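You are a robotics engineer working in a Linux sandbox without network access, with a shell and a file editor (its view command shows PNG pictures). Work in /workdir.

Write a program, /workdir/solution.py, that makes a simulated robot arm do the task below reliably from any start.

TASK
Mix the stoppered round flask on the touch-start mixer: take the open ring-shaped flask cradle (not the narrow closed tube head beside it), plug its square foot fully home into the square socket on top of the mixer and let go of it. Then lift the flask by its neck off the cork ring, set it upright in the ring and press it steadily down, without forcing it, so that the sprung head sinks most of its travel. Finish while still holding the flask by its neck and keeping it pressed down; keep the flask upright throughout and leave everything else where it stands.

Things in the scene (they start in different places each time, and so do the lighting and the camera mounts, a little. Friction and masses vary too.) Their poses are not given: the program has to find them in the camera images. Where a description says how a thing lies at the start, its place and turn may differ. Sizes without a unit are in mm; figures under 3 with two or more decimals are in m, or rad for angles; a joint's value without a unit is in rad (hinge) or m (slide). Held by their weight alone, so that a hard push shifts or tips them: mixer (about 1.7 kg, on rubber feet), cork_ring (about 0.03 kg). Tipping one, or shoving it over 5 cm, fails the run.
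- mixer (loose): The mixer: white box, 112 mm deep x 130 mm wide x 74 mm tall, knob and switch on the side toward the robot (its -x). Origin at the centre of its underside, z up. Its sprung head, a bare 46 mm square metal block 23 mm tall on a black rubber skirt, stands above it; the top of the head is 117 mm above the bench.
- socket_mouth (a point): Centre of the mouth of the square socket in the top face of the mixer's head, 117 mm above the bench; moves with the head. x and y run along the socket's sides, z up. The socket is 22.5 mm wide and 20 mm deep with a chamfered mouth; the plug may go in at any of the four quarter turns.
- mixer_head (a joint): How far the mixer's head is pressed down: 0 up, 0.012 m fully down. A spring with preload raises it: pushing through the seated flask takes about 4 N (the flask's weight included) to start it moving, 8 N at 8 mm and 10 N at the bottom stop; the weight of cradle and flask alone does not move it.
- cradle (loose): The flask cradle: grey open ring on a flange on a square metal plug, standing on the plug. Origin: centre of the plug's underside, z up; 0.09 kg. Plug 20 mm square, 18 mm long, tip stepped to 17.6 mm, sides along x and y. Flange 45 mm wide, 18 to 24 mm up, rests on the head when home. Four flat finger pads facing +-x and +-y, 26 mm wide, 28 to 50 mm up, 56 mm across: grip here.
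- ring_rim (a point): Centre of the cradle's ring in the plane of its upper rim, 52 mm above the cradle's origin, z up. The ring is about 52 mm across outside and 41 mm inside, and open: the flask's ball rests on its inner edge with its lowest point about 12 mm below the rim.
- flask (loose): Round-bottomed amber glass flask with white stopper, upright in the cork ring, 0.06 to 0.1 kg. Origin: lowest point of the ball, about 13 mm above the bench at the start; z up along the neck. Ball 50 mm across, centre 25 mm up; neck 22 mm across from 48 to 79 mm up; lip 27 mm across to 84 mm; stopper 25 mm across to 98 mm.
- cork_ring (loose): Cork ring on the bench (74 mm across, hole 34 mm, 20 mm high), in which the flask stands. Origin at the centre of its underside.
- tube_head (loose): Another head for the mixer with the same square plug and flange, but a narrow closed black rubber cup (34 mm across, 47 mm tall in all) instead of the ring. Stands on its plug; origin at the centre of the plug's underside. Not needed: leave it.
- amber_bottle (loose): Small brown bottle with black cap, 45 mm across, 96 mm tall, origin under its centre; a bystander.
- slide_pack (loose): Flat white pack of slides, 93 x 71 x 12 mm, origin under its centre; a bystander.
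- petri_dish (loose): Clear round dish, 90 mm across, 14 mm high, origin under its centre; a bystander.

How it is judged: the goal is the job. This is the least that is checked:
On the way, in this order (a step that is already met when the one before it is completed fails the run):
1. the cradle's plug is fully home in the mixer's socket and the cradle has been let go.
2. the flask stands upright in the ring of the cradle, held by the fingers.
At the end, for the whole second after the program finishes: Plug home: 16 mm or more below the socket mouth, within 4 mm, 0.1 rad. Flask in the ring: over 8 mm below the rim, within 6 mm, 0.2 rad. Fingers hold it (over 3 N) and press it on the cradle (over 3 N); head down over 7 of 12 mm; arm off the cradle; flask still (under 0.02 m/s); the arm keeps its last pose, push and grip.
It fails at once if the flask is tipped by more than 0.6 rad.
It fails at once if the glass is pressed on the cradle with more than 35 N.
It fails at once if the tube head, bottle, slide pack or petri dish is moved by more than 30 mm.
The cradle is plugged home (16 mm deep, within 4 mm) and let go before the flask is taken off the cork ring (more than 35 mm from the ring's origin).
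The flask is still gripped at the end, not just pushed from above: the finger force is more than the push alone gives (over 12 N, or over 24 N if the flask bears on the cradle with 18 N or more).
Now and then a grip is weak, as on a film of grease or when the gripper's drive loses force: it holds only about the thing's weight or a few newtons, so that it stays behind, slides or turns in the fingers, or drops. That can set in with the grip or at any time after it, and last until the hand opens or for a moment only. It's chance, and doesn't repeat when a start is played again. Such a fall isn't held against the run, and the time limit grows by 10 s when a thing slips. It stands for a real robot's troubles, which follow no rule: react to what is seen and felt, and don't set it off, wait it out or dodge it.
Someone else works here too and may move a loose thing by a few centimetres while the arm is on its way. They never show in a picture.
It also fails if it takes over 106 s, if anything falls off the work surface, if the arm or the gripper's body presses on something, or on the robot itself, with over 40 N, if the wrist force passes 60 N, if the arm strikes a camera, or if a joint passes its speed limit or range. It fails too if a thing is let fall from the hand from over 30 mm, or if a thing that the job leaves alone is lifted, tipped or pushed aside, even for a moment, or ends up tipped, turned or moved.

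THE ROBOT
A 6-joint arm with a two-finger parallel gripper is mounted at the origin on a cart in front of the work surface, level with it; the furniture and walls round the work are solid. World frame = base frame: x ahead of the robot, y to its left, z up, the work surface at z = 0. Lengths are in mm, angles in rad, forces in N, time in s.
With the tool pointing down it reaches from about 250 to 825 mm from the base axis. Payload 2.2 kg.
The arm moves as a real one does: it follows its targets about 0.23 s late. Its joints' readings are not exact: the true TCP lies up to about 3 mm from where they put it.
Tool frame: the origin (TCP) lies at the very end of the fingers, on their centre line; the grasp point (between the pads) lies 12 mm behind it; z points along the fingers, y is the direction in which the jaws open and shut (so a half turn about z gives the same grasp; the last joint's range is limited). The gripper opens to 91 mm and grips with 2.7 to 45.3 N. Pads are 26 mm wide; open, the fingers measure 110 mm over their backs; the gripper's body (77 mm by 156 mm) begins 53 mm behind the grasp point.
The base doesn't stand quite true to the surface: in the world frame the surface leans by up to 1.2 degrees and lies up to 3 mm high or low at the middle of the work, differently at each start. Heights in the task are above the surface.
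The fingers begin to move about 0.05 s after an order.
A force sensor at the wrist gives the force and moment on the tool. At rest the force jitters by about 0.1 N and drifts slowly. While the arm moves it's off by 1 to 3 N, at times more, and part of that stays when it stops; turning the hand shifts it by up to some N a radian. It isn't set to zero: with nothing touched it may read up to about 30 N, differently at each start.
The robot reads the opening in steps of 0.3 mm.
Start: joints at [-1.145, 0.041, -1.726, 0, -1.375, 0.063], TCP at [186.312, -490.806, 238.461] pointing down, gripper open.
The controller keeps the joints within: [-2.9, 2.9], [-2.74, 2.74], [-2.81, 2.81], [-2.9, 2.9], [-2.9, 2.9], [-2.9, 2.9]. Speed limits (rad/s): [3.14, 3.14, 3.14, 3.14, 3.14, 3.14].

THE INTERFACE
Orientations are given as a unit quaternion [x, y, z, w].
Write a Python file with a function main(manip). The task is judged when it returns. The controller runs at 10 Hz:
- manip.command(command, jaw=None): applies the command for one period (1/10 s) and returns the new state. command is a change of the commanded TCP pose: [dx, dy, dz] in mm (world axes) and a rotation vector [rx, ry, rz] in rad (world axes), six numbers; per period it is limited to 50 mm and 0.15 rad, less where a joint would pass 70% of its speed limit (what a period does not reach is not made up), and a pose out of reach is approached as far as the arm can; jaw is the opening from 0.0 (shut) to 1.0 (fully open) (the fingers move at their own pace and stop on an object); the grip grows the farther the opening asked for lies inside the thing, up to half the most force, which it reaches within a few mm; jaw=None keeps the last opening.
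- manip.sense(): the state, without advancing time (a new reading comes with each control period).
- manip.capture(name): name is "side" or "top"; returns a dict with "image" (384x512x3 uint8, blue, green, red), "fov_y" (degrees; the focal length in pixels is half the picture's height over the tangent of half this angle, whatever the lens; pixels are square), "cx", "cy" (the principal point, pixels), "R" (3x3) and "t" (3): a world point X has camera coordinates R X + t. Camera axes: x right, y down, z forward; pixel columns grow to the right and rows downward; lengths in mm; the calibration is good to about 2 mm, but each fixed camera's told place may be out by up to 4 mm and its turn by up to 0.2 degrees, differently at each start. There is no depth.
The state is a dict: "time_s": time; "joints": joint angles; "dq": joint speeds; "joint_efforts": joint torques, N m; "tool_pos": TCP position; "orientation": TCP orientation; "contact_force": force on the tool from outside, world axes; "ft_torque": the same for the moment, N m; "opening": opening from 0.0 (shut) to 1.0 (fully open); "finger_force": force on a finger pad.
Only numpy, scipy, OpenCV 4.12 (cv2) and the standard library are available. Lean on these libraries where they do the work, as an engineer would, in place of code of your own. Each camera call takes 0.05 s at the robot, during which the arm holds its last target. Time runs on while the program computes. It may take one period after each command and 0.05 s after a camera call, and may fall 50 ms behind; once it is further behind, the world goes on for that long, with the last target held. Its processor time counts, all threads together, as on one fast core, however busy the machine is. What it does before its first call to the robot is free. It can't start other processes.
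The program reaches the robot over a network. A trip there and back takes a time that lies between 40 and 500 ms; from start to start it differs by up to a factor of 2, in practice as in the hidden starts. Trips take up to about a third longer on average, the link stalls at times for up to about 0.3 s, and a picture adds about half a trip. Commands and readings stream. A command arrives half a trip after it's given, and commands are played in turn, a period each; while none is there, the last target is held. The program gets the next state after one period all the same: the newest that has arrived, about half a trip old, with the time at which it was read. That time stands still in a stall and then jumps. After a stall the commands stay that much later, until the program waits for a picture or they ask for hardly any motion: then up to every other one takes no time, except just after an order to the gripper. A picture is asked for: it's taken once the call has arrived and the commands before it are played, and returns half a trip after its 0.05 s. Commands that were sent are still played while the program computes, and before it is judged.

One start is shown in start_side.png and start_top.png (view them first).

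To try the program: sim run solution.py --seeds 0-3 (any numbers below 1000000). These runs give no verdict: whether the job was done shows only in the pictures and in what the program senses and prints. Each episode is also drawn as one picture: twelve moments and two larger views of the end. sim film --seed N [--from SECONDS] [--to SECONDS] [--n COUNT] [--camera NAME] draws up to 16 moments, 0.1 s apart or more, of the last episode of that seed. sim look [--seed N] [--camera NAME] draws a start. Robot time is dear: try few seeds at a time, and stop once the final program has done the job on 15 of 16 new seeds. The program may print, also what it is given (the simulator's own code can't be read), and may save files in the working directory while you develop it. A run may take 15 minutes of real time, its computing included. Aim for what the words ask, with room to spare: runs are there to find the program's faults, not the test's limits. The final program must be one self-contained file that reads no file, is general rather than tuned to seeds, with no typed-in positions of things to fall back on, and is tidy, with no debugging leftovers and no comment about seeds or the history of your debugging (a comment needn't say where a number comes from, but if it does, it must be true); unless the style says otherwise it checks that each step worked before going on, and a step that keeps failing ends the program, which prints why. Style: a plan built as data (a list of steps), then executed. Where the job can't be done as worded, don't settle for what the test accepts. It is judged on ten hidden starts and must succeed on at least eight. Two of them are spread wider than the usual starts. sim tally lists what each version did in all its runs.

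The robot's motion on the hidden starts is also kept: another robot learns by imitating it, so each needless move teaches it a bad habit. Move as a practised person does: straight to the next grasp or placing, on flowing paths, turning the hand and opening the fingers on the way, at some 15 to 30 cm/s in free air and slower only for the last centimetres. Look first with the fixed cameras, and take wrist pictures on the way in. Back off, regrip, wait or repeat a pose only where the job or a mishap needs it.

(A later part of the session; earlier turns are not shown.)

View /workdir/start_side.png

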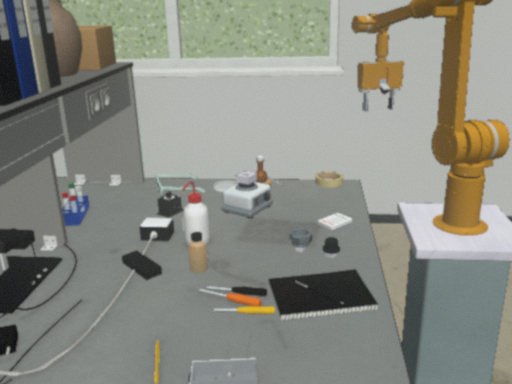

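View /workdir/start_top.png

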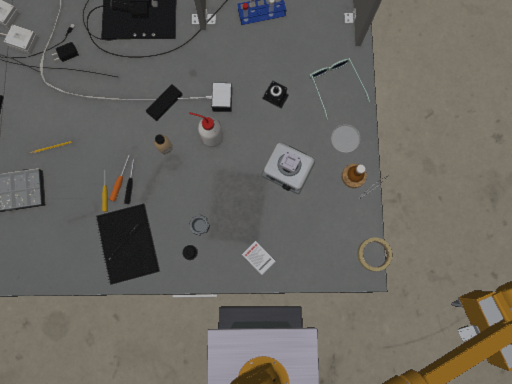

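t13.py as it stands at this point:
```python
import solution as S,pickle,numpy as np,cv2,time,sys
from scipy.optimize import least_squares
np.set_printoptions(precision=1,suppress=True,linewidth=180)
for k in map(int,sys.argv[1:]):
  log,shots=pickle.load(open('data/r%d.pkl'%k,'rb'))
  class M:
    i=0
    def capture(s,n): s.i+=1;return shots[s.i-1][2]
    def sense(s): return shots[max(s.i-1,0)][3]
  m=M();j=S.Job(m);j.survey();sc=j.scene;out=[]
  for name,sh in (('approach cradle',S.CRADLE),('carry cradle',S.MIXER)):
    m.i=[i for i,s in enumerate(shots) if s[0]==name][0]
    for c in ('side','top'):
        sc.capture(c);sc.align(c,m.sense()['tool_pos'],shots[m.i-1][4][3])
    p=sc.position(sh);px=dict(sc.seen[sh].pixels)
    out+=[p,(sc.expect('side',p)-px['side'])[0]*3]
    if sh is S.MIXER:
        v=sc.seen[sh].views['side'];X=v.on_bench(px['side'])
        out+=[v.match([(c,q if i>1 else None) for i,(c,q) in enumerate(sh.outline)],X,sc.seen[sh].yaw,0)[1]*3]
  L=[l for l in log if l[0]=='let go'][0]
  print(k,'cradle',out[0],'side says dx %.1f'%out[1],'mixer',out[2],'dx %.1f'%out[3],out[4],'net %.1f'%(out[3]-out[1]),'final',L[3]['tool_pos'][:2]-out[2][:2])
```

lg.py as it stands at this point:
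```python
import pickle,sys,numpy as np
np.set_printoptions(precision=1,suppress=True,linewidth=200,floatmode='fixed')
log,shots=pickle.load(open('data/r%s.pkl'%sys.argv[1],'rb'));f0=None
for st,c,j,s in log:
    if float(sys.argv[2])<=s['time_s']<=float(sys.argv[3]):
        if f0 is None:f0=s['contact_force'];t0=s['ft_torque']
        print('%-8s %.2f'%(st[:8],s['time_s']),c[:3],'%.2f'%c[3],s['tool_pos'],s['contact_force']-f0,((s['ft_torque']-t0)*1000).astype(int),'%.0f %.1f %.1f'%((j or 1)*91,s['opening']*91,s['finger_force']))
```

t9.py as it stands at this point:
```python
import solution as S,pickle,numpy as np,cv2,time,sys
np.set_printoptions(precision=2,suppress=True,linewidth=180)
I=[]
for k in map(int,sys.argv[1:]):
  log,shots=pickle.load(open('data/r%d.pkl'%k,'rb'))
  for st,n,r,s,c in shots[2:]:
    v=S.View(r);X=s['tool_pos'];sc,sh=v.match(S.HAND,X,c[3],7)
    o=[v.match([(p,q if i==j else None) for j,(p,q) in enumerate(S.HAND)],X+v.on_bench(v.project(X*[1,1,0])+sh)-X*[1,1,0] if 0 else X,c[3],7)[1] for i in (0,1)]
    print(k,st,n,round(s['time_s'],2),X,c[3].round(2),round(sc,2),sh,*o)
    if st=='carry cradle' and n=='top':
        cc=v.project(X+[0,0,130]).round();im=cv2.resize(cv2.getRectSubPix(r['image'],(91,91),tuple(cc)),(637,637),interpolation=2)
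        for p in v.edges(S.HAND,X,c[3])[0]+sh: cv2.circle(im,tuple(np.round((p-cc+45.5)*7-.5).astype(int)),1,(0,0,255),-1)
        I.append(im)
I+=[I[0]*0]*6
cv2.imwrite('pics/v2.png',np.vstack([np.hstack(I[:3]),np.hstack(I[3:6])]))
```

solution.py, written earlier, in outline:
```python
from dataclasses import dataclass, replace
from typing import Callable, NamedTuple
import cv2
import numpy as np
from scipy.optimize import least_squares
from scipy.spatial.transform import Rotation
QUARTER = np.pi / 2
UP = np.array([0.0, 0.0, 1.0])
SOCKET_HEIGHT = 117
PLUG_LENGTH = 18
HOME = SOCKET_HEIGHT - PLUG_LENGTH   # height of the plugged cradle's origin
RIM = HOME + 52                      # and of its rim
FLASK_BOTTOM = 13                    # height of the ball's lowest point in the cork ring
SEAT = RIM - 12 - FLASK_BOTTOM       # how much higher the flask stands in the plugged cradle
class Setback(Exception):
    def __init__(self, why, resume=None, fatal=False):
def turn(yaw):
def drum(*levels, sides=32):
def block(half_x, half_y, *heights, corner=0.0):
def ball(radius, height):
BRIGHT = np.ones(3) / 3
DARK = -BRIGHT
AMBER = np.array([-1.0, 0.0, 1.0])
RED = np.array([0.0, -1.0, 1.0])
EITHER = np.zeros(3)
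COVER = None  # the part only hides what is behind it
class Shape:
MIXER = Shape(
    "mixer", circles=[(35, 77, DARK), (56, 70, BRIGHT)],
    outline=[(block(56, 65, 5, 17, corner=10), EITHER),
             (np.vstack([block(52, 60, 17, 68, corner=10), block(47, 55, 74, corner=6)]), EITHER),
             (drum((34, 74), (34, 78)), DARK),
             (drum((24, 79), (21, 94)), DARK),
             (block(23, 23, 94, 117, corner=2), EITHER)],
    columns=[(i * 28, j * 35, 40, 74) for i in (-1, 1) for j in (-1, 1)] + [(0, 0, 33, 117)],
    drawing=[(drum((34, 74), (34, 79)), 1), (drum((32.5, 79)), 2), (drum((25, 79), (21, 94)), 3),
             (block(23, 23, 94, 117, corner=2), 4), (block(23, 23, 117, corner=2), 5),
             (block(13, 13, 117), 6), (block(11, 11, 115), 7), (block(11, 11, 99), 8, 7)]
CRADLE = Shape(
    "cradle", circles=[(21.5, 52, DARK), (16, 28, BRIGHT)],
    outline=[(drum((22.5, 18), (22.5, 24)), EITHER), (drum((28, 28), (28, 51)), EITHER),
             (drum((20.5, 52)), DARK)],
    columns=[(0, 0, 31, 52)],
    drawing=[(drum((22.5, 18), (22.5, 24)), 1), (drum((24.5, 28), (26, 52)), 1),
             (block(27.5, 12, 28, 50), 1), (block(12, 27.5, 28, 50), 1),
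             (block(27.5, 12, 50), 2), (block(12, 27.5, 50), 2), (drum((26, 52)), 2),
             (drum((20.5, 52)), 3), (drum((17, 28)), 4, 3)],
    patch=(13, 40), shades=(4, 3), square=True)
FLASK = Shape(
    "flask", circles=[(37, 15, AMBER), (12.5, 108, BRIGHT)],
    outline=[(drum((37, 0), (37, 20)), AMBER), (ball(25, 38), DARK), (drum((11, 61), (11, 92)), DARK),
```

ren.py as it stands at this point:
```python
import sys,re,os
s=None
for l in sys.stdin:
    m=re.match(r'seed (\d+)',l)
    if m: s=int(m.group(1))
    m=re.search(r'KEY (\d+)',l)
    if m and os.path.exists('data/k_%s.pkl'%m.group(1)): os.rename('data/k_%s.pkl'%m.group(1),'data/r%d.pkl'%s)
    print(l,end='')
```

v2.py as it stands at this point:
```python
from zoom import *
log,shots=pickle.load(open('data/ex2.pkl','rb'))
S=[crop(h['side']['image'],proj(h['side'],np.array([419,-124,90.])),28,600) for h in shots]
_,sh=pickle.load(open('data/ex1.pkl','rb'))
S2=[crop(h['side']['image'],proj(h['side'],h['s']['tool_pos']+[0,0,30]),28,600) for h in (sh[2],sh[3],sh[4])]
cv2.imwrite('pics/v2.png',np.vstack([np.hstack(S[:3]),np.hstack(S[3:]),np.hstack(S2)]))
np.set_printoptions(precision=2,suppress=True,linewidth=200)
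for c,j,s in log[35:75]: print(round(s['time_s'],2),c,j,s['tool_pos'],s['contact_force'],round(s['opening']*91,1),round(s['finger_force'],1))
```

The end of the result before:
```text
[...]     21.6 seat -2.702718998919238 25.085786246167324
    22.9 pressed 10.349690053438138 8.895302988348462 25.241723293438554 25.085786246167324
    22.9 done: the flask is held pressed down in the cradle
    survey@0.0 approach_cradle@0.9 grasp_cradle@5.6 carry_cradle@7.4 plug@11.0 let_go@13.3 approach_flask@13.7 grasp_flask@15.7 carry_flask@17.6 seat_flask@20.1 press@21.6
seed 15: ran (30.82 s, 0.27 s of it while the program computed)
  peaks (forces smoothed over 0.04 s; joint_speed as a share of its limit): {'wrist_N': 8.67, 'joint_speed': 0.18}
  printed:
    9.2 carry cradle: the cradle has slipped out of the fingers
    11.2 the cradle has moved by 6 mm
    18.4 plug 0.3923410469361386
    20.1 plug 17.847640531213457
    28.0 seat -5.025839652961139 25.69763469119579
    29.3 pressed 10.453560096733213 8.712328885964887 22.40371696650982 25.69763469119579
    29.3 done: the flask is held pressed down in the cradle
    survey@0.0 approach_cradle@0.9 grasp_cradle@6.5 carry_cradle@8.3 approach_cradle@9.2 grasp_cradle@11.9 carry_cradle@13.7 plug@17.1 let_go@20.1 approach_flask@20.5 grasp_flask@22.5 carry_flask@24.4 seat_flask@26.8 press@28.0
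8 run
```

```bash
cd /workdir; python3 t13.py 8 9 10 11 12 13 14 15; python3 lg.py 10 11.5 27.6 | awk '$1=="plug"||$1=="seat"||$1=="press"||NR%3==0'; python3 lg.py 15 7.5 11.5;  python3 lg.py 15 17.5 20.1; python3 t9.py 10 15 | grep -v flask; sim film --seed 10 --from 12 --to 29 --n 8
```

```text
8 cradle [573.5  68.    0.1] side says dx 1.3 mixer [561.4 -95.4   4.1] dx 1.0 [-0.6 -0.3] net -0.2 final [ 1.1 -0.9]
9 cradle [419.7 214.4   0.4] side says dx 0.1 mixer [551.7  55.8  -0.5] dx 0.1 [-0.6  0.6] net -0.0 final [ 0.5 -0.8]
10 cradle [504.7 183.9   2.9] side says dx -0.1 mixer [643.2 -37.7   1.3] dx -1.0 [-0.3  0.3] net -0.9 final [ 5.2 -2.4]
11 cradle [546.2 176.6  -3.4] side says dx 1.9 mixer [ 499.5 -141.4   -0.6] dx 0.4 [ 0.6 -1.5] net -1.4 final [ 1.3 -0.9]
12 cradle [590.3 245.2  -1.2] side says dx -0.1 mixer [534.7  72.9   2.8] dx 0.6 [0. 0.] net 0.7 final [ 1.3 -0.3]
13 cradle [622.9 264.    2.7] side says dx -0.5 mixer [658.6  34.1   4.1] dx -1.3 [-1.5  0. ] net -0.8 final [ 1.1 -1.4]
14 cradle [523.7 221.   -0.6] side says dx 0.3 mixer [606.1 -50.1   1.7] dx 0.3 [ 0.3 -0.3] net -0.0 final [ 1.  -0.7]
15 cradle [486.3 188.    1. ] side says dx 0.3 mixer [ 543.8 -104.3   -2.4] dx 0.4 [0.  0.3] net 0.1 final [ 0.7 -1.3]
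plug     11.53 [643.4 -37.8 139.0] -0.35 [643.4 -38.1 158.3] [0.0 0.0 0.0] [0 0 0] 42 55.7 10.5
plug     11.62 [643.4 -37.8 138.5] -0.35 [643.7 -38.1 157.0] [ 0.3 -0.3  0.2] [ 3 -5 -8] 42 55.7 10.5
plug     11.68 [643.4 -37.8 138.3] -0.35 [643.8 -38.1 155.2] [-0.2 -0.1  0.0] [ 19 -20 -23] 42 55.7 10.5
plug     11.84 [643.4 -37.8 138.1] -0.35 [643.6 -38.1 148.6] [-0.1  0.3  0.1] [ 18 -11  -2] 42 55.7 10.5
plug     11.93 [643.4 -37.8 137.9] -0.35 [643.5 -38.1 145.1] [ 0.1  0.0 -0.3] [  7  -6 -20] 42 55.7 10.5
plug     12.04 [643.4 -37.8 136.0] -0.35 [643.8 -38.2 142.7] [ 0.6 -0.2  1.5] [-64 -31  -8] 42 55.7 10.5
plug     12.14 [643.4 -37.8 133.8] -0.35 [644.1 -38.2 142.2] [-0.3 -0.1  5.3] [ 24 181  -1] 42 55.7 22.7
plug     12.21 [643.4 -37.8 132.8] -0.35 [644.3 -38.2 141.6] [-0.5 -0.3  5.5] [ 27 175  -8] 42 55.7 22.6
plug     12.33 [643.4 -37.8 132.8] -0.35 [644.2 -38.2 140.0] [-0.3 -0.1  6.2] [ 46 122   2] 42 55.7 22.6
plug     12.44 [643.4 -37.8 132.8] -0.35 [644.2 -38.2 138.5] [-0.5  0.0  7.1] [ 65 189   0] 42 55.7 22.6
plug     12.49 [643.4 -37.8 132.8] -0.35 [644.2 -38.2 137.7] [-0.6  0.1  7.4] [ 78 212 -15] 42 55.7 22.6
plug     12.63 [643.4 -37.8 132.8] -0.35 [644.2 -38.2 136.1] [-0.8  0.4  8.0] [ 95 267  -7] 42 55.7 22.6
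plug     12.73 [643.4 -37.8 132.8] -0.35 [644.2 -38.2 135.6] [-0.7  0.4  8.4] [102 303 -11] 42 55.7 22.6
plug     12.82 [643.4 -37.8 132.8] -0.35 [644.2 -38.2 135.4] [-0.8  0.4  8.6] [101 314 -28] 42 55.7 22.6
plug     12.93 [643.4 -37.8 132.8] -0.35 [644.3 -38.2 135.3] [-1.0  0.2  8.7] [117 319 -10] 42 55.7 22.6
plug     12.96 [643.4 -37.8 132.8] -0.35 [644.3 -38.2 135.3] [-0.8  0.5  8.6] [126 320 -11] 42 55.7 22.6
plug     13.12 [645.2 -38.4 132.8] -0.35 [644.3 -38.2 135.3] [-1.0  0.4  8.6] [115 334 -16] 42 55.7 22.6
plug     13.24 [645.2 -38.4 132.8] -0.35 [644.3 -38.2 135.2] [-1.0  0.4  8.7] [110 328   3] 42 55.7 22.6
plug     13.34 [645.2 -38.4 132.8] -0.35 [644.3 -38.2 135.2] [-1.0  0.3  8.7] [ 91 333   0] 42 55.7 22.6
plug     13.42 [645.2 -38.4 132.8] -0.35 [644.3 -38.2 135.2] [-1.0  0.3  8.8] [105 322 -14] 42 55.7 22.6
plug     13.54 [645.2 -38.4 132.8] -0.35 [644.1 -38.2 134.2] [0.5 0.3 9.3] [143  43 -17] 42 55.7 22.6
plug     13.62 [645.2 -38.4 132.8] -0.35 [644.1 -38.1 133.6] [0.9 0.6 9.5] [ 147 -113  -17] 42 55.7 22.6
plug     13.72 [645.2 -38.4 132.8] -0.35 [644.0 -38.1 133.2] [1.3 0.6 9.7] [ 145 -191  -31] 42 55.7 22.6
plug     13.81 [645.2 -38.4 132.8] -0.35 [644.1 -38.1 133.0] [0.9 0.5 9.5] [167 -91 -26] 42 55.7 22.6
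plug     13.93 [645.2 -38.4 132.8] -0.35 [644.1 -38.1 132.9] [1.1 0.5 9.8] [ 172 -104  -17] 42 55.7 22.6
plug     14.04 [646.7 -39.2 132.8] -0.35 [644.1 -38.1 132.9] [1.0 0.4 9.7] [ 168 -117  -10] 42 55.7 22.6
plug     14.14 [646.7 -39.2 132.8] -0.35 [644.1 -38.1 132.9] [1.1 0.4 9.8] [ 170 -109  -19] 42 55.7 22.6
plug     14.23 [646.7 -39.2 132.8] -0.35 [644.1 -38.1 132.9] [1.1 0.5 9.8] [ 152 -103  -20] 42 55.7 22.6
plug     14.30 [646.7 -39.2 132.8] -0.35 [644.1 -38.1 132.9] [1.2 0.7 9.8] [ 163 -127  -27] 42 55.7 22.6
plug     14.44 [646.7 -39.2 132.8] -0.35 [643.9 -38.5 131.9] [ 1.5  1.3 10.1] [ 319 -206  -21] 42 55.7 22.6
plug     14.53 [646.7 -39.2 132.8] -0.35 [643.8 -38.7 131.2] [ 1.6  1.4 10.5] [ 369 -242  -40] 42 55.7 22.6
plug     14.59 [646.7 -39.2 132.8] -0.35 [643.7 -38.8 130.9] [ 1.8  1.4 10.4] [ 339 -230  -20] 42 55.7 22.6
plug     14.74 [646.7 -39.2 132.8] -0.35 [643.9 -38.9 130.9] [-0.2  1.8 10.5] [389 166 -47] 42 55.7 22.6
plug     14.83 [646.7 -39.2 132.8] -0.35 [643.9 -38.9 130.9] [-0.1  1.5 10.4] [339 131 -26] 42 55.7 22.6
plug     14.94 [648.4 -40.0 132.8] -0.35 [643.9 -38.9 130.9] [-0.3  1.6 10.4] [359 155 -19] 42 55.7 22.6
plug     15.03 [648.4 -40.0 132.8] -0.35 [643.9 -38.9 130.8] [-0.1  1.6 10.3] [370 167 -19] 42 55.7 22.6
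plug     15.12 [648.4 -40.0 132.8] -0.35 [643.9 -38.9 130.8] [-0.1  1.4 10.5] [363 148 -23] 42 55.7 22.6
plug     15.23 [648.4 -40.0 132.8] -0.35 [644.0 -39.0 130.8] [-0.9  1.4 10.3] [329 247 -28] 42 55.7 22.6
plug     15.33 [648.4 -40.0 132.8] -0.35 [644.1 -39.3 129.3] [3.1 1.9 0.6] [ 406 -729  -34] 42 55.7 22.6
plug     15.44 [648.4 -40.0 132.8] -0.35 [644.9 -39.5 128.7] [ 0.1  1.8 -0.3] [323 -54 -33] 42 55.7 22.7
plug     15.54 [648.4 -40.0 132.8] -0.35 [646.3 -40.0 129.9] [-2.0  1.1 -0.4] [298 439  -2] 42 55.7 22.7
plug     15.63 [648.4 -40.0 132.8] -0.35 [646.4 -40.1 130.7] [-3.3  1.7 -0.7] [408 616 -13] 42 55.7 22.7
plug     15.73 [648.4 -40.0 132.8] -0.35 [646.6 -40.1 131.3] [-4.6  1.8 -0.5] [368 930 -22] 42 55.7 22.7
plug     15.84 [646.6 -40.1 127.8] -0.35 [646.6 -40.1 131.7] [-5.4  1.9 -1.0] [ 432 1095   -6] 42 55.7 22.7
plug     15.93 [646.6 -40.1 124.9] -0.35 [646.6 -40.1 131.7] [-5.3  1.8 -0.9] [ 418 1098  -11] 42 55.7 22.7
plug     16.02 [646.6 -40.1 123.5] -0.35 [646.6 -40.1 131.7] [-5.5  1.8 -0.9] [ 418 1096  -18] 42 55.7 22.7
plug     16.12 [646.6 -40.1 122.7] -0.35 [646.6 -40.1 131.7] [-5.5  1.9 -1.0] [ 411 1101   -3] 42 55.7 22.7
plug     16.23 [646.6 -40.1 122.4] -0.35 [646.6 -40.1 131.7] [-5.5  1.8 -1.0] [ 412 1098    0] 42 55.7 22.7
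plug     16.34 [646.6 -40.1 122.2] -0.35 [647.0 -40.1 131.4] [-6.5  2.0  1.0] [ 412 1300  -20] 42 55.7 22.6
plug     16.43 [646.6 -40.1 122.1] -0.35 [648.1 -40.1 130.8] [-6.1  2.1  1.6] [ 418 1296  -24] 42 55.7 22.6
plug     16.53 [646.6 -40.1 122.1] -0.35 [648.6 -40.1 129.9] [-6.0  2.4  1.7] [ 474 1222  -20] 42 55.7 22.6
plug     16.63 [646.6 -40.1 122.0] -0.35 [648.3 -40.1 128.7] [-6.3  2.4  1.6] [ 500 1261   -2] 42 55.7 22.6
plug     16.73 [646.6 -40.1 122.0] -0.35 [648.2 -40.1 128.1] [-6.3  2.3  1.8] [ 475 1241  -21] 42 55.7 22.6
plug     16.84 [646.6 -40.1 122.0] -0.35 [648.3 -40.1 128.0] [-6.6  2.1  2.6] [ 444 1290  -22] 42 55.7 22.7
plug     16.93 [646.6 -40.1 122.0] -0.35 [648.3 -40.1 128.0] [-6.4  2.1  2.7] [ 415 1299  -13] 42 55.7 22.6
plug     16.98 [646.6 -40.1 122.0] -0.35 [648.4 -40.1 128.0] [-6.6  1.9  2.8] [ 407 1300  -22] 42 55.7 22.6
let go   17.10 [646.6 -40.1 122.0] -0.35 [648.4 -40.1 128.0] [-6.7  1.8  3.0] [ 381 1303  -26] 78 55.7 22.6
let go   17.43 [646.6 -40.1 122.0] -0.35 [650.6 -40.5 128.0] [ 0.5 -0.4  0.7] [ 20 -29 -13] 78 59.3 0.0
approach 17.69 [646.6 -40.1 125.1] -0.33 [648.0 -41.1 124.6] [-0.4  0.0  0.7] [34 -3 -6] 78 77.7 0.0
approach 18.04 [645.7 -41.6 144.2] -0.22 [646.8 -41.1 123.0] [ 0.1 -0.2  0.8] [ 32   1 -10] 78 78.0 0.0
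approach 18.33 [633.8 -62.7 174.7] 0.03 [643.5 -41.0 125.2] [ 0.3 -0.0  0.7] [  3 -22  24] 78 78.0 0.0
approach 18.64 [ 608.7 -107.4  181.0] 0.36 [638.9 -47.5 150.1] [ 0.2 -0.0 -0.7] [ 60 -91  55] 52 78.0 0.1
approach 18.92 [ 586.9 -146.1  171.1] 0.64 [628.8 -76.5 176.3] [ 0.4 -0.4  1.1] [ -25 -102  165] 52 75.0 0.0
approach 19.19 [ 580.5 -157.5  149.1] 0.80 [ 604.7 -116.1  178.8] [ 0.4 -0.5  0.0] [ -83 -124  270] 52 52.6 0.0
approach 19.52 [ 580.4 -157.6  142.0] 0.85 [ 585.1 -149.7  163.6] [ 0.9 -0.7  1.1] [ -95 -161  381] 52 52.0 0.0
grasp fl 20.27 [ 580.4 -157.6  139.5] 0.85 [ 580.6 -158.1  143.2] [ 1.8 -0.3  1.0] [ -87 -201  448] 52 52.0 0.0
grasp fl 20.58 [ 580.4 -157.6  113.3] 0.85 [ 580.6 -158.2  142.4] [ 1.5 -0.6  1.2] [ -79 -215  439] 52 52.0 0.0
grasp fl 20.88 [ 580.4 -157.6   79.9] 0.85 [ 580.8 -158.2  129.4] [ 1.5 -0.9  0.8] [ -65 -208  427] 52 52.0 0.0
grasp fl 21.17 [ 580.4 -157.6   71.9] 0.85 [ 580.5 -158.2   98.6] [ 1.7 -0.3  0.7] [ -67 -190  436] 52 52.0 0.0
grasp fl 21.46 [ 580.4 -157.6   71.9] 0.85 [ 580.3 -158.1   76.9] [ 1.9 -0.1  0.4] [ -59 -194  432] 12 52.0 0.0
grasp fl 21.78 [ 580.4 -157.6   71.9] 0.85 [ 580.7 -158.2   73.3] [ 1.5 -0.8  0.8] [ -74 -221  439] 12 44.4 0.0
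carry fl 22.04 [ 580.4 -157.6   72.3] 0.85 [ 580.7 -158.2   73.0] [ 1.5 -0.5  1.1] [ -50 -182  438] 12 24.8 27.0
carry fl 22.36 [ 580.4 -157.6   95.2] 0.85 [ 580.6 -158.2   72.9] [ 1.4 -0.5  1.2] [ -55 -201  443] 12 24.8 27.0
carry fl 22.66 [ 580.4 -157.6  163.7] 0.85 [ 578.5 -157.7   74.1] [ 1.8 -0.9 -0.6] [ -84 -224  457] 12 24.8 27.1
carry fl 22.98 [ 585.4 -148.1  243.0] 0.85 [ 578.9 -157.8  123.6] [ 2.1 -0.3 -0.1] [ -77 -217  442] 12 24.8 27.1
carry fl 23.28 [620.0 -82.0 262.7] 0.85 [ 580.4 -158.0  198.8] [ 1.8 -1.7  0.6] [-109 -192  437] 12 24.8 27.0
carry fl 23.57 [642.4 -39.1 243.2] 0.85 [ 599.3 -125.5  255.6] [ 2.0 -0.6  1.4] [-102 -176  439] 12 24.8 27.0
carry fl 23.83 [643.0 -37.9 233.0] 0.85 [627.1 -71.4 260.8] [ 1.4  0.1 -0.6] [ -45 -234  416] 12 25.1 17.6
seat fla 24.35 [643.0 -37.9 228.0] 0.85 [644.5 -39.2 237.6] [ 1.5 -0.6  0.2] [ -69 -220  431] 12 25.1 17.5
seat fla 24.44 [643.0 -37.9 223.0] 0.85 [644.9 -38.8 237.2] [ 1.5 -0.3  0.2] [ -82 -207  434] 12 25.1 17.5
seat fla 24.59 [643.0 -37.9 218.0] 0.85 [644.3 -38.5 235.7] [ 1.5 -0.5  0.2] [ -68 -196  444] 12 25.1 17.5
seat fla 24.67 [643.0 -37.9 213.0] 0.85 [644.0 -38.4 234.1] [ 1.7 -0.6  0.4] [ -83 -211  444] 12 25.1 17.5
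seat fla 24.73 [643.0 -37.9 208.0] 0.85 [643.8 -38.3 232.0] [ 2.1 -0.7  0.0] [ -83 -197  434] 12 25.1 17.5
seat fla 24.89 [643.0 -37.9 203.0] 0.85 [643.3 -38.2 225.1] [ 1.6 -0.4 -0.2] [ -58 -209  439] 12 25.1 17.5
seat fla 24.99 [643.0 -37.9 198.0] 0.85 [643.2 -38.2 220.5] [ 1.6 -0.6  0.1] [ -89 -217  434] 12 25.1 17.5
seat fla 25.09 [643.0 -37.9 195.5] 0.85 [643.2 -38.2 215.8] [ 1.6 -0.4 -0.1] [ -66 -209  441] 12 25.1 17.5
seat fla 25.18 [643.0 -37.9 194.2] 0.85 [643.2 -38.2 211.4] [ 1.1 -0.8 -0.5] [ -70 -206  447] 12 25.1 17.5
seat fla 25.29 [643.0 -37.9 193.6] 0.85 [643.2 -38.2 206.3] [ 1.7 -0.2 -0.0] [ -82 -211  445] 12 25.1 17.5
seat fla 25.37 [643.0 -37.9 193.3] 0.85 [643.1 -38.2 202.8] [ 1.8 -0.4  0.0] [ -61 -211  446] 12 25.1 17.5
seat fla 25.48 [643.0 -37.9 192.5] 0.85 [643.3 -38.2 199.0] [ 1.3 -0.5  2.7] [ -55 -172  437] 12 25.1 17.5
seat fla 25.59 [643.0 -37.9 190.8] 0.85 [643.5 -38.2 197.2] [ 1.6 -0.3  2.5] [ -60 -182  434] 12 25.1 17.5
seat fla 25.68 [643.0 -37.9 189.9] 0.85 [643.4 -38.2 196.0] [ 1.3 -0.4  2.3] [ -69 -196  426] 12 25.1 17.5
seat fla 25.77 [643.0 -37.9 189.4] 0.85 [643.4 -38.2 195.0] [ 1.4 -0.4  2.4] [ -65 -191  432] 12 25.1 17.5
seat fla 25.89 [643.0 -37.9 189.2] 0.85 [643.4 -38.2 193.9] [ 1.5 -0.4  4.0] [ -54 -182  429] 12 25.1 22.7
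seat fla 25.96 [643.0 -37.9 189.1] 0.85 [643.5 -38.2 193.5] [ 1.1 -0.4  4.4] [ -23 -141  441] 12 24.8 22.6
press    26.07 [643.0 -37.9 187.5] 0.85 [643.5 -38.2 192.3] [1.5 0.2 5.2] [ -10 -142  440] 12 24.8 22.6
press    26.18 [643.0 -37.9 185.8] 0.85 [643.4 -38.2 191.4] [ 1.3 -0.4  5.4] [ -20 -150  442] 12 24.8 22.6
press    26.27 [643.0 -37.9 184.2] 0.85 [643.4 -38.2 190.9] [ 1.3 -0.4  5.6] [ -36 -157  447] 12 24.8 22.6
press    26.27 [643.0 -37.9 182.6] 0.85 [643.4 -38.2 190.9] [ 1.3 -0.4  5.6] [ -36 -157  447] 12 24.8 22.6
press    26.48 [643.0 -37.9 180.9] 0.85 [643.4 -38.2 189.5] [ 1.2 -0.5  6.3] [   1 -144  432] 12 24.8 22.6
press    26.59 [643.0 -37.9 180.9] 0.85 [643.4 -38.2 188.4] [ 1.2 -0.4  6.7] [  -6 -143  434] 12 24.8 22.6
press    26.68 [643.0 -37.9 180.9] 0.85 [643.5 -38.2 187.7] [ 1.2 -0.2  7.4] [ 14 -99 440] 12 24.8 22.6
press    26.78 [643.0 -37.9 180.9] 0.85 [643.5 -38.2 186.6] [ 0.8 -0.0  7.8] [ 28 -82 445] 12 24.8 22.6
press    26.84 [643.0 -37.9 180.9] 0.85 [643.6 -38.2 185.9] [0.5 0.1 7.9] [ 30 -67 426] 12 24.8 22.6
press    26.99 [643.0 -37.9 180.9] 0.85 [643.6 -38.2 184.2] [0.5 0.2 9.0] [ 58 -32 427] 12 24.8 22.6
press    27.09 [643.0 -37.9 180.9] 0.85 [643.7 -38.2 183.6] [0.3 0.1 9.1] [ 74 -29 428] 12 24.8 22.6
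press    27.19 [643.0 -37.9 180.9] 0.85 [643.7 -38.2 183.4] [0.7 0.3 9.4] [ 81 -18 447] 12 24.8 22.6
press    27.28 [643.0 -37.9 180.9] 0.85 [643.7 -38.2 183.3] [0.6 0.4 9.3] [ 78 -14 442] 12 24.8 22.6
press    27.35 [643.0 -37.9 180.9] 0.85 [643.7 -38.2 183.3] [0.6 0.2 9.3] [102   1 440] 12 24.8 22.6
press    27.49 [643.0 -37.9 180.9] 0.85 [643.7 -38.2 183.3] [0.4 0.4 9.6] [ 96   2 442] 12 24.8 22.6
grasp cr 7.60 [486.3 188.0  29.0] 1.35 [486.2 188.4  50.8] [0.0 0.0 0.0] [0 0 0] 78 78.0 0.0
grasp cr 7.68 [486.3 188.0  29.0] 1.35 [486.2 188.0  43.5] [-0.5  0.2 -0.1] [-19  -5 -16] 78 78.0 0.0
grasp cr 7.80 [486.3 188.0  29.0] 1.35 [486.1 187.6  36.1] [-0.2  0.1  0.1] [-10 -17   0] 42 78.0 0.0
grasp cr 7.90 [486.3 188.0  29.0] 1.35 [486.2 187.6  32.5] [-0.1 -0.2  0.1] [-16  -6 -11] 42 78.0 0.0
grasp cr 7.98 [486.3 188.0  29.0] 1.35 [486.4 187.6  31.2] [-0.4  0.3 -0.3] [-19  -5  -9] 42 77.7 0.0
grasp cr 8.09 [486.3 188.0  29.0] 1.35 [486.5 187.7  30.5] [-0.4  0.4 -0.0] [-5 -4 -9] 42 69.4 0.0
grasp cr 8.18 [486.3 188.0  29.0] 1.35 [486.5 187.7  30.2] [-0.2  0.1  0.1] [ -4 -10   0] 42 59.7 0.0
grasp cr 8.29 [486.3 188.0  29.0] 1.35 [486.6 187.7  30.2] [-0.4  0.1  1.4] [  9  52 -22] 42 55.7 22.6
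carry cr 8.38 [486.3 188.0  29.3] 1.35 [486.6 187.7  30.2] [-0.3  0.1  1.4] [-1 45  4] 42 55.7 22.6
carry cr 8.47 [486.3 188.0  32.1] 1.35 [486.6 187.7  30.1] [0.1 0.1 0.6] [-10 -24 -12] 42 55.7 3.7
carry cr 8.57 [486.3 188.0  39.4] 1.35 [486.6 187.7  30.1] [-0.2 -0.1  0.3] [-14 -23  -2] 42 55.7 2.7
carry cr 8.70 [486.3 188.0  52.5] 1.35 [486.6 187.7  30.1] [-0.2  0.0  0.4] [-29 -25  -3] 42 55.7 2.6
carry cr 8.80 [486.3 188.0  71.3] 1.35 [486.6 187.7  30.1] [ 0.1 -0.0  0.5] [-27  -6  -5] 42 55.7 2.6
carry cr 8.91 [486.3 188.0  95.0] 1.35 [486.2 187.5  30.4] [-0.1  0.2 -0.6] [ -4 -50  -4] 42 55.7 2.6
carry cr 9.00 [486.3 188.0 121.6] 1.35 [483.7 186.4  34.7] [ 0.2  0.2 -0.6] [-22 -30   0] 42 55.7 2.6
carry cr 9.10 [486.3 188.0 148.8] 1.34 [481.5 185.4  44.9] [ 0.1  0.3 -0.7] [-29 -20  -1] 42 55.7 2.6
carry cr 9.18 [486.5 187.4 176.0] 1.34 [482.3 185.8  57.7] [0.1 0.4 0.1] [-12 -20  -5] 42 48.6 0.0
approach 9.18 [486.5 187.4 175.6] 1.34 [482.3 185.8  57.7] [0.1 0.4 0.1] [-12 -20  -5] 78 48.6 0.0
approach 9.18 [486.4 187.4 172.0] 1.34 [482.3 185.8  57.7] [0.1 0.4 0.1] [-12 -20  -5] 78 48.6 0.0
approach 9.49 [486.4 187.5 163.3] 1.34 [485.2 187.1 127.3] [-0.5  0.5  0.7] [  1 -38  -2] 78 41.9 0.0
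approach 9.60 [486.4 187.6 149.5] 1.35 [485.3 187.1 139.8] [-0.6 -0.3 -0.5] [-20 -22 -19] 78 41.9 0.0
approach 9.65 [486.4 187.7 132.5] 1.35 [484.9 186.9 144.3] [-0.7  0.4 -0.6] [ -4   0 -12] 78 41.9 0.0
approach 9.78 [486.4 187.8 115.5] 1.35 [485.9 187.1 162.3] [ 0.3 -0.3  0.0] [  6 -33 -11] 78 50.5 0.0
approach 9.91 [486.4 187.9 101.7] 1.35 [487.1 187.1 171.0] [0.0 0.3 0.7] [-19 -17 -10] 78 63.9 0.0
approach 10.00 [486.3 187.9  93.0] 1.35 [487.1 187.1 171.2] [0.0 0.3 0.2] [ -2 -31 -16] 78 74.0 0.0
approach 10.10 [486.3 188.0  89.4] 1.35 [489.3 188.1 169.9] [-0.0 -0.1  1.9] [  3 -29 -12] 78 77.4 0.0
approach 10.21 [486.3 188.0  89.0] 1.35 [490.0 188.4 157.2] [-0.4 -0.5  0.4] [ -3 -19  10] 78 78.0 0.0
approach 11.25 [485.4 188.0  89.0] 1.35 [486.8 187.0  90.0] [-0.2  0.2  0.2] [-18  -2   0] 78 78.0 0.0
approach 11.38 [481.7 188.2  89.0] 1.35 [486.8 187.0  89.9] [-0.1 -0.1  0.1] [ 0 -2  0] 78 78.0 0.0
approach 11.47 [480.8 188.2  89.0] 1.35 [486.8 186.9  89.9] [0.0 0.0 0.2] [-11  -8  13] 78 78.0 0.0
plug     17.57 [ 543.8 -104.5  149.9] 1.33 [ 544.3 -104.7  169.9] [0.0 0.0 0.0] [0 0 0] 42 55.7 22.6
plug     17.68 [ 543.8 -104.5  144.9] 1.33 [ 544.2 -104.7  166.6] [-0.5  0.9  0.4] [ 0 25 18] 42 55.7 22.6
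plug     17.77 [ 543.8 -104.5  139.9] 1.33 [ 544.0 -104.7  162.7] [-0.1  0.4 -0.1] [ 6 13 23] 42 55.7 22.6
plug     17.88 [ 543.8 -104.5  137.3] 1.33 [ 543.9 -104.7  157.1] [-0.6  0.5  0.3] [11 11 15] 42 55.7 22.6
plug     17.97 [ 543.8 -104.5  135.9] 1.33 [ 543.9 -104.7  153.1] [-0.3  0.6  0.9] [7 2 3] 42 55.7 22.6
plug     18.04 [ 543.8 -104.5  135.3] 1.33 [ 543.9 -104.7  149.4] [-0.6  0.5  0.7] [ 7  4 17] 42 55.7 22.6
plug     18.18 [ 543.8 -104.5  135.0] 1.33 [ 543.8 -104.7  143.3] [-0.2  0.1 -0.2] [25 16 14] 42 55.7 22.6
plug     18.27 [ 543.8 -104.5  133.6] 1.33 [ 543.9 -104.7  140.7] [-1.3  0.5  5.3] [ 89 227  25] 42 55.7 22.6
plug     18.38 [ 543.8 -104.5  132.9] 1.33 [ 544.5 -104.8  139.4] [-1.1  0.4  6.0] [ 95 247  21] 42 55.7 22.6
plug     18.48 [ 543.8 -104.5  132.9] 1.33 [ 544.6 -104.8  138.2] [-1.2  0.8  6.6] [109 207  36] 42 55.7 22.6
plug     18.56 [ 543.8 -104.5  132.9] 1.33 [ 544.6 -104.8  137.5] [-1.5  0.8  6.8] [131 256  24] 42 55.7 22.6
plug     18.67 [ 543.8 -104.5  132.9] 1.33 [ 544.6 -104.8  136.5] [-1.5  0.7  7.3] [158 278  35] 42 55.7 22.6
plug     18.77 [ 543.8 -104.5  132.9] 1.33 [ 544.2 -105.2  134.8] [-0.1  0.1 -0.0] [-42 -13  16] 42 55.7 22.6
plug     18.86 [ 543.8 -104.5  132.9] 1.33 [ 543.4 -105.1  133.3] [-0.3  0.5  0.2] [ 5 11  7] 42 55.7 22.6
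plug     18.93 [ 543.8 -104.5  132.9] 1.33 [ 543.4 -105.1  133.1] [-0.2  0.4  0.2] [14 10 24] 42 55.7 22.6
plug     19.08 [ 543.8 -104.5  132.9] 1.33 [ 543.4 -105.1  133.1] [-0.2  0.5  0.3] [12 13  5] 42 55.7 22.6
plug     19.17 [ 543.8 -104.5  132.9] 1.33 [ 543.4 -105.1  133.1] [-0.1  0.4  0.1] [ 0 -3 11] 42 55.7 22.6
plug     19.27 [ 543.4 -105.1  127.9] 1.33 [ 543.4 -105.1  133.1] [-0.1  0.4  0.1] [23 10  7] 42 55.7 22.6
plug     19.35 [ 543.4 -105.1  125.0] 1.33 [ 543.4 -105.1  133.1] [-0.2  0.4  0.3] [ 1 -2 11] 42 55.7 22.6
plug     19.48 [ 543.4 -105.1  123.6] 1.33 [ 543.4 -105.1  133.1] [-0.1  0.5  0.3] [11 17 17] 42 55.7 22.6
plug     19.57 [ 543.4 -105.1  122.9] 1.33 [ 544.0 -105.1  133.1] [-0.6  0.5  0.2] [-4 18 17] 42 55.7 22.6
plug     19.65 [ 543.4 -105.1  122.5] 1.33 [ 544.8 -105.3  132.2] [-0.3 -0.4  0.9] [-94  20  11] 42 55.7 22.6
plug     19.78 [ 543.4 -105.1  121.9] 1.33 [ 544.1 -105.2  128.1] [-0.4  0.4  0.3] [8 4 4] 42 55.7 22.6
plug     19.88 [ 543.4 -105.1  120.3] 1.33 [ 543.7 -105.1  125.8] [-0.5  0.5 -0.2] [ 6  8 19] 42 55.7 22.6
plug     19.95 [ 543.4 -105.1  119.5] 1.33 [ 543.7 -105.1  125.3] [-0.9  0.8  5.3] [123 216  25] 42 55.7 22.6
plug     20.07 [ 543.4 -105.1  119.0] 1.33 [ 544.2 -105.4  125.1] [-1.1  1.1  5.1] [164 260   9] 42 55.7 22.6
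10 approach cradle side 5.16 [504.38 185.06  88.31] 0.11 0.54 [0.1 1.6] [0.2 1.3] [-0.4  1.7]
10 approach cradle top 5.52 [504.39 185.19  88.06] 0.11 0.41 [-0.4  0.3] [-0.3  0.3] [-0.4  0.3]
10 carry cradle side 10.34 [645.69 -36.09 173.27] -0.35 0.54 [-1.   1.9] [-1.   1.7] [-1.2  2. ]
10 carry cradle top 10.72 [645.31 -36.44 172.17] -0.35 0.43 [-1.   0.3] [-1.   0.3] [-1.   0.3]
15 approach cradle side 6.15 [487.53 191.41  85.38] 1.35 0.62 [0.2 2.7] [0.3 2.3] [0.2 3.1]
15 approach cradle top 6.51 [487.57 191.43  84.86] 1.35 0.57 [-0.8 -0.4] [-1.  -0.8] [-0.7  0.2]
15 approach cradle side 10.75 [486.67 186.9   92.78] 1.35 0.61 [0.  0.3] [ 0.1 -0.1] [-0.1  0.7]
15 approach cradle top 11.18 [486.84 186.98  90.05] 1.35 0.54 [-0.7 -0.4] [-1.3 -1. ] [-1.   0.2]
15 approach cradle side 11.86 [481.51 187.17  87.41] 1.35 0.62 [-1.4  2.8] [-1.4  2.3] [-1.5  3.2]
15 carry cradle side 16.83 [ 544.43 -104.44  171.59] 1.33 0.61 [0.1 2.1] [0.1 1.8] [0.6 2.2]
15 carry cradle top 17.15 [ 544.2  -104.69  170.81] 1.33 0.48 [-0.8 -0.6] [-0.5 -0.2] [-1.1 -0.8]
picture: /workdir/pics/part_0_10.png
```

View /workdir/pics/part_0_10.png

```bash
cd /workdir; python3 lg.py 10 6.8 11.6 | awk 'NR%2'; cat > endv.py <<'E'
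import solution as S,pickle,numpy as np,cv2,sys
I=[]
for k in map(int,sys.argv[2:]):
  log,shots=pickle.load(open('data/r%d.pkl'%k,'rb'))
  for st,n,r,s,c in shots:
    if n=='side' and sys.argv[1] in st:
        v=S.View(r);X=s['tool_pos'].copy();X[2]-=45
        im=cv2.resize(cv2.getRectSubPix(r['image'],(65,65),tuple(v.project(X).round())),(455,455),interpolation=2);cv2.putText(im,'%d %s'%(k,st),(5,20),0,.6,(0,0,255),2);I.append(im)
n=(len(I)+3)//4;I+=[I[0]*0]*4
cv2.imwrite('pics/v2.png',np.vstack([np.hstack(I[4*i:4*i+4]) for i in range(n)]))
E
python3 endv.py carry 10 13 15 9
```

View /workdir/pics/v2.png

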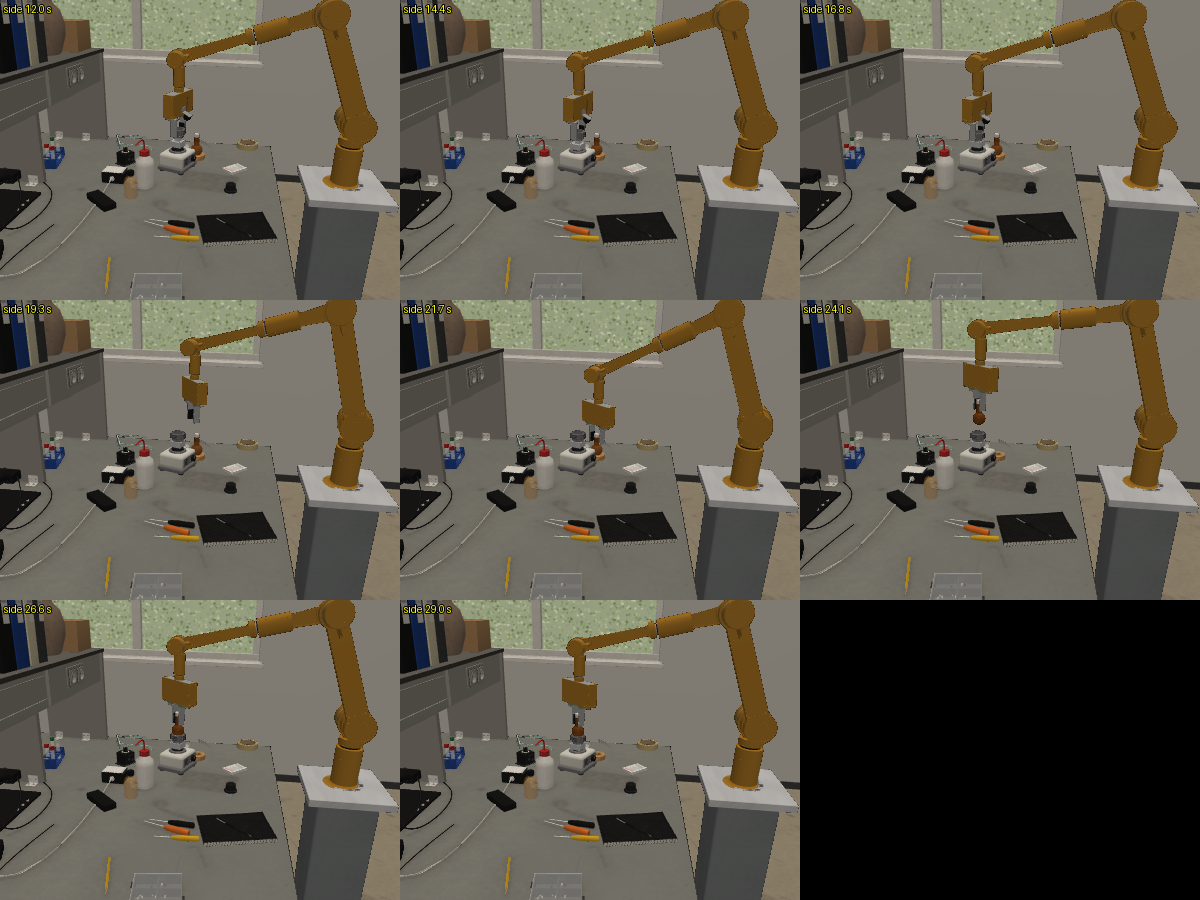

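```text
grasp cr 6.81 [504.7 183.9  30.9] 0.11 [504.7 184.4  36.1] [0.0 0.0 0.0] [0 0 0] 42 78.0 0.0
grasp cr 7.02 [504.7 183.9  30.9] 0.11 [505.0 183.8  32.7] [-0.1  0.1  0.0] [-14   3  -8] 42 78.0 0.0
grasp cr 7.21 [504.7 183.9  30.9] 0.11 [505.0 183.7  32.1] [ 0.0 -0.2 -0.2] [-5  8 13] 42 62.4 0.0
carry cr 7.40 [504.7 183.9  31.3] 0.11 [505.0 183.6  32.0] [-0.1  0.1  0.9] [-1 37 22] 42 55.7 22.6
carry cr 7.62 [504.7 183.9  42.2] 0.10 [505.0 183.6  32.0] [-0.1  0.1  0.8] [ 7 31  2] 42 55.7 22.6
carry cr 7.81 [504.7 183.9  76.0] 0.07 [505.0 183.6  32.0] [-0.1  0.2  0.8] [14 41 11] 42 55.7 22.6
carry cr 8.00 [504.7 183.9 128.4] 0.02 [503.1 182.8  33.8] [-0.4 -0.6 -1.8] [-8  1 12] 42 55.7 22.6
carry cr 8.22 [505.6 182.6 184.2] -0.04 [500.6 181.7  60.0] [-1.7  0.3 -1.2] [ -5 -19 -14] 42 55.7 22.6
carry cr 8.40 [524.5 152.9 223.4] -0.09 [502.2 182.4 101.1] [-0.9  0.5 -0.9] [  6   3 -30] 42 55.7 22.6
carry cr 8.61 [554.4 106.0 226.2] -0.15 [503.9 181.6 156.2] [-1.3  0.5  0.5] [ 49  60 -36] 42 55.7 22.6
carry cr 8.81 [584.5  58.9 226.2] -0.20 [516.2 164.5 202.3] [-0.9  0.6 -1.5] [ 59  64 -40] 42 55.7 22.6
carry cr 9.02 [614.5  11.8 226.2] -0.26 [542.4 124.0 224.0] [-0.8  1.1 -0.4] [ 37  48 -63] 42 55.7 22.6
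carry cr 9.22 [641.4 -30.4 214.3] -0.31 [571.1  78.4 227.1] [-0.4  0.4 -1.3] [  32   45 -103] 42 55.7 22.6
carry cr 9.40 [645.1 -36.1 182.5] -0.34 [598.5  35.6 227.7] [-1.2 -0.1 -0.5] [  30   53 -125] 42 55.7 22.6
carry cr 9.62 [645.1 -36.1 171.6] -0.35 [627.4 -11.4 220.3] [-0.5 -0.1 -0.2] [   3  -12 -126] 42 55.7 22.6
carry cr 9.82 [645.1 -36.1 171.2] -0.35 [640.8 -31.5 195.7] [-1.3 -0.0 -1.1] [  10   47 -148] 42 55.7 22.6
plug     10.82 [643.4 -37.8 166.2] -0.35 [645.3 -36.5 172.1] [-0.6  0.3 -0.8] [  52   69 -156] 42 55.7 12.0
plug     11.02 [643.4 -37.8 156.2] -0.35 [645.3 -36.5 172.0] [-0.6  0.5 -0.8] [  51   60 -148] 42 55.7 10.5
plug     11.12 [643.4 -37.8 146.2] -0.35 [645.2 -36.6 171.3] [-0.2  0.5 -0.4] [  45   46 -148] 42 55.7 10.5
plug     11.44 [643.4 -37.8 140.1] -0.35 [643.5 -38.1 160.1] [-0.9  0.4 -1.2] [  49   59 -146] 42 55.7 10.5
```

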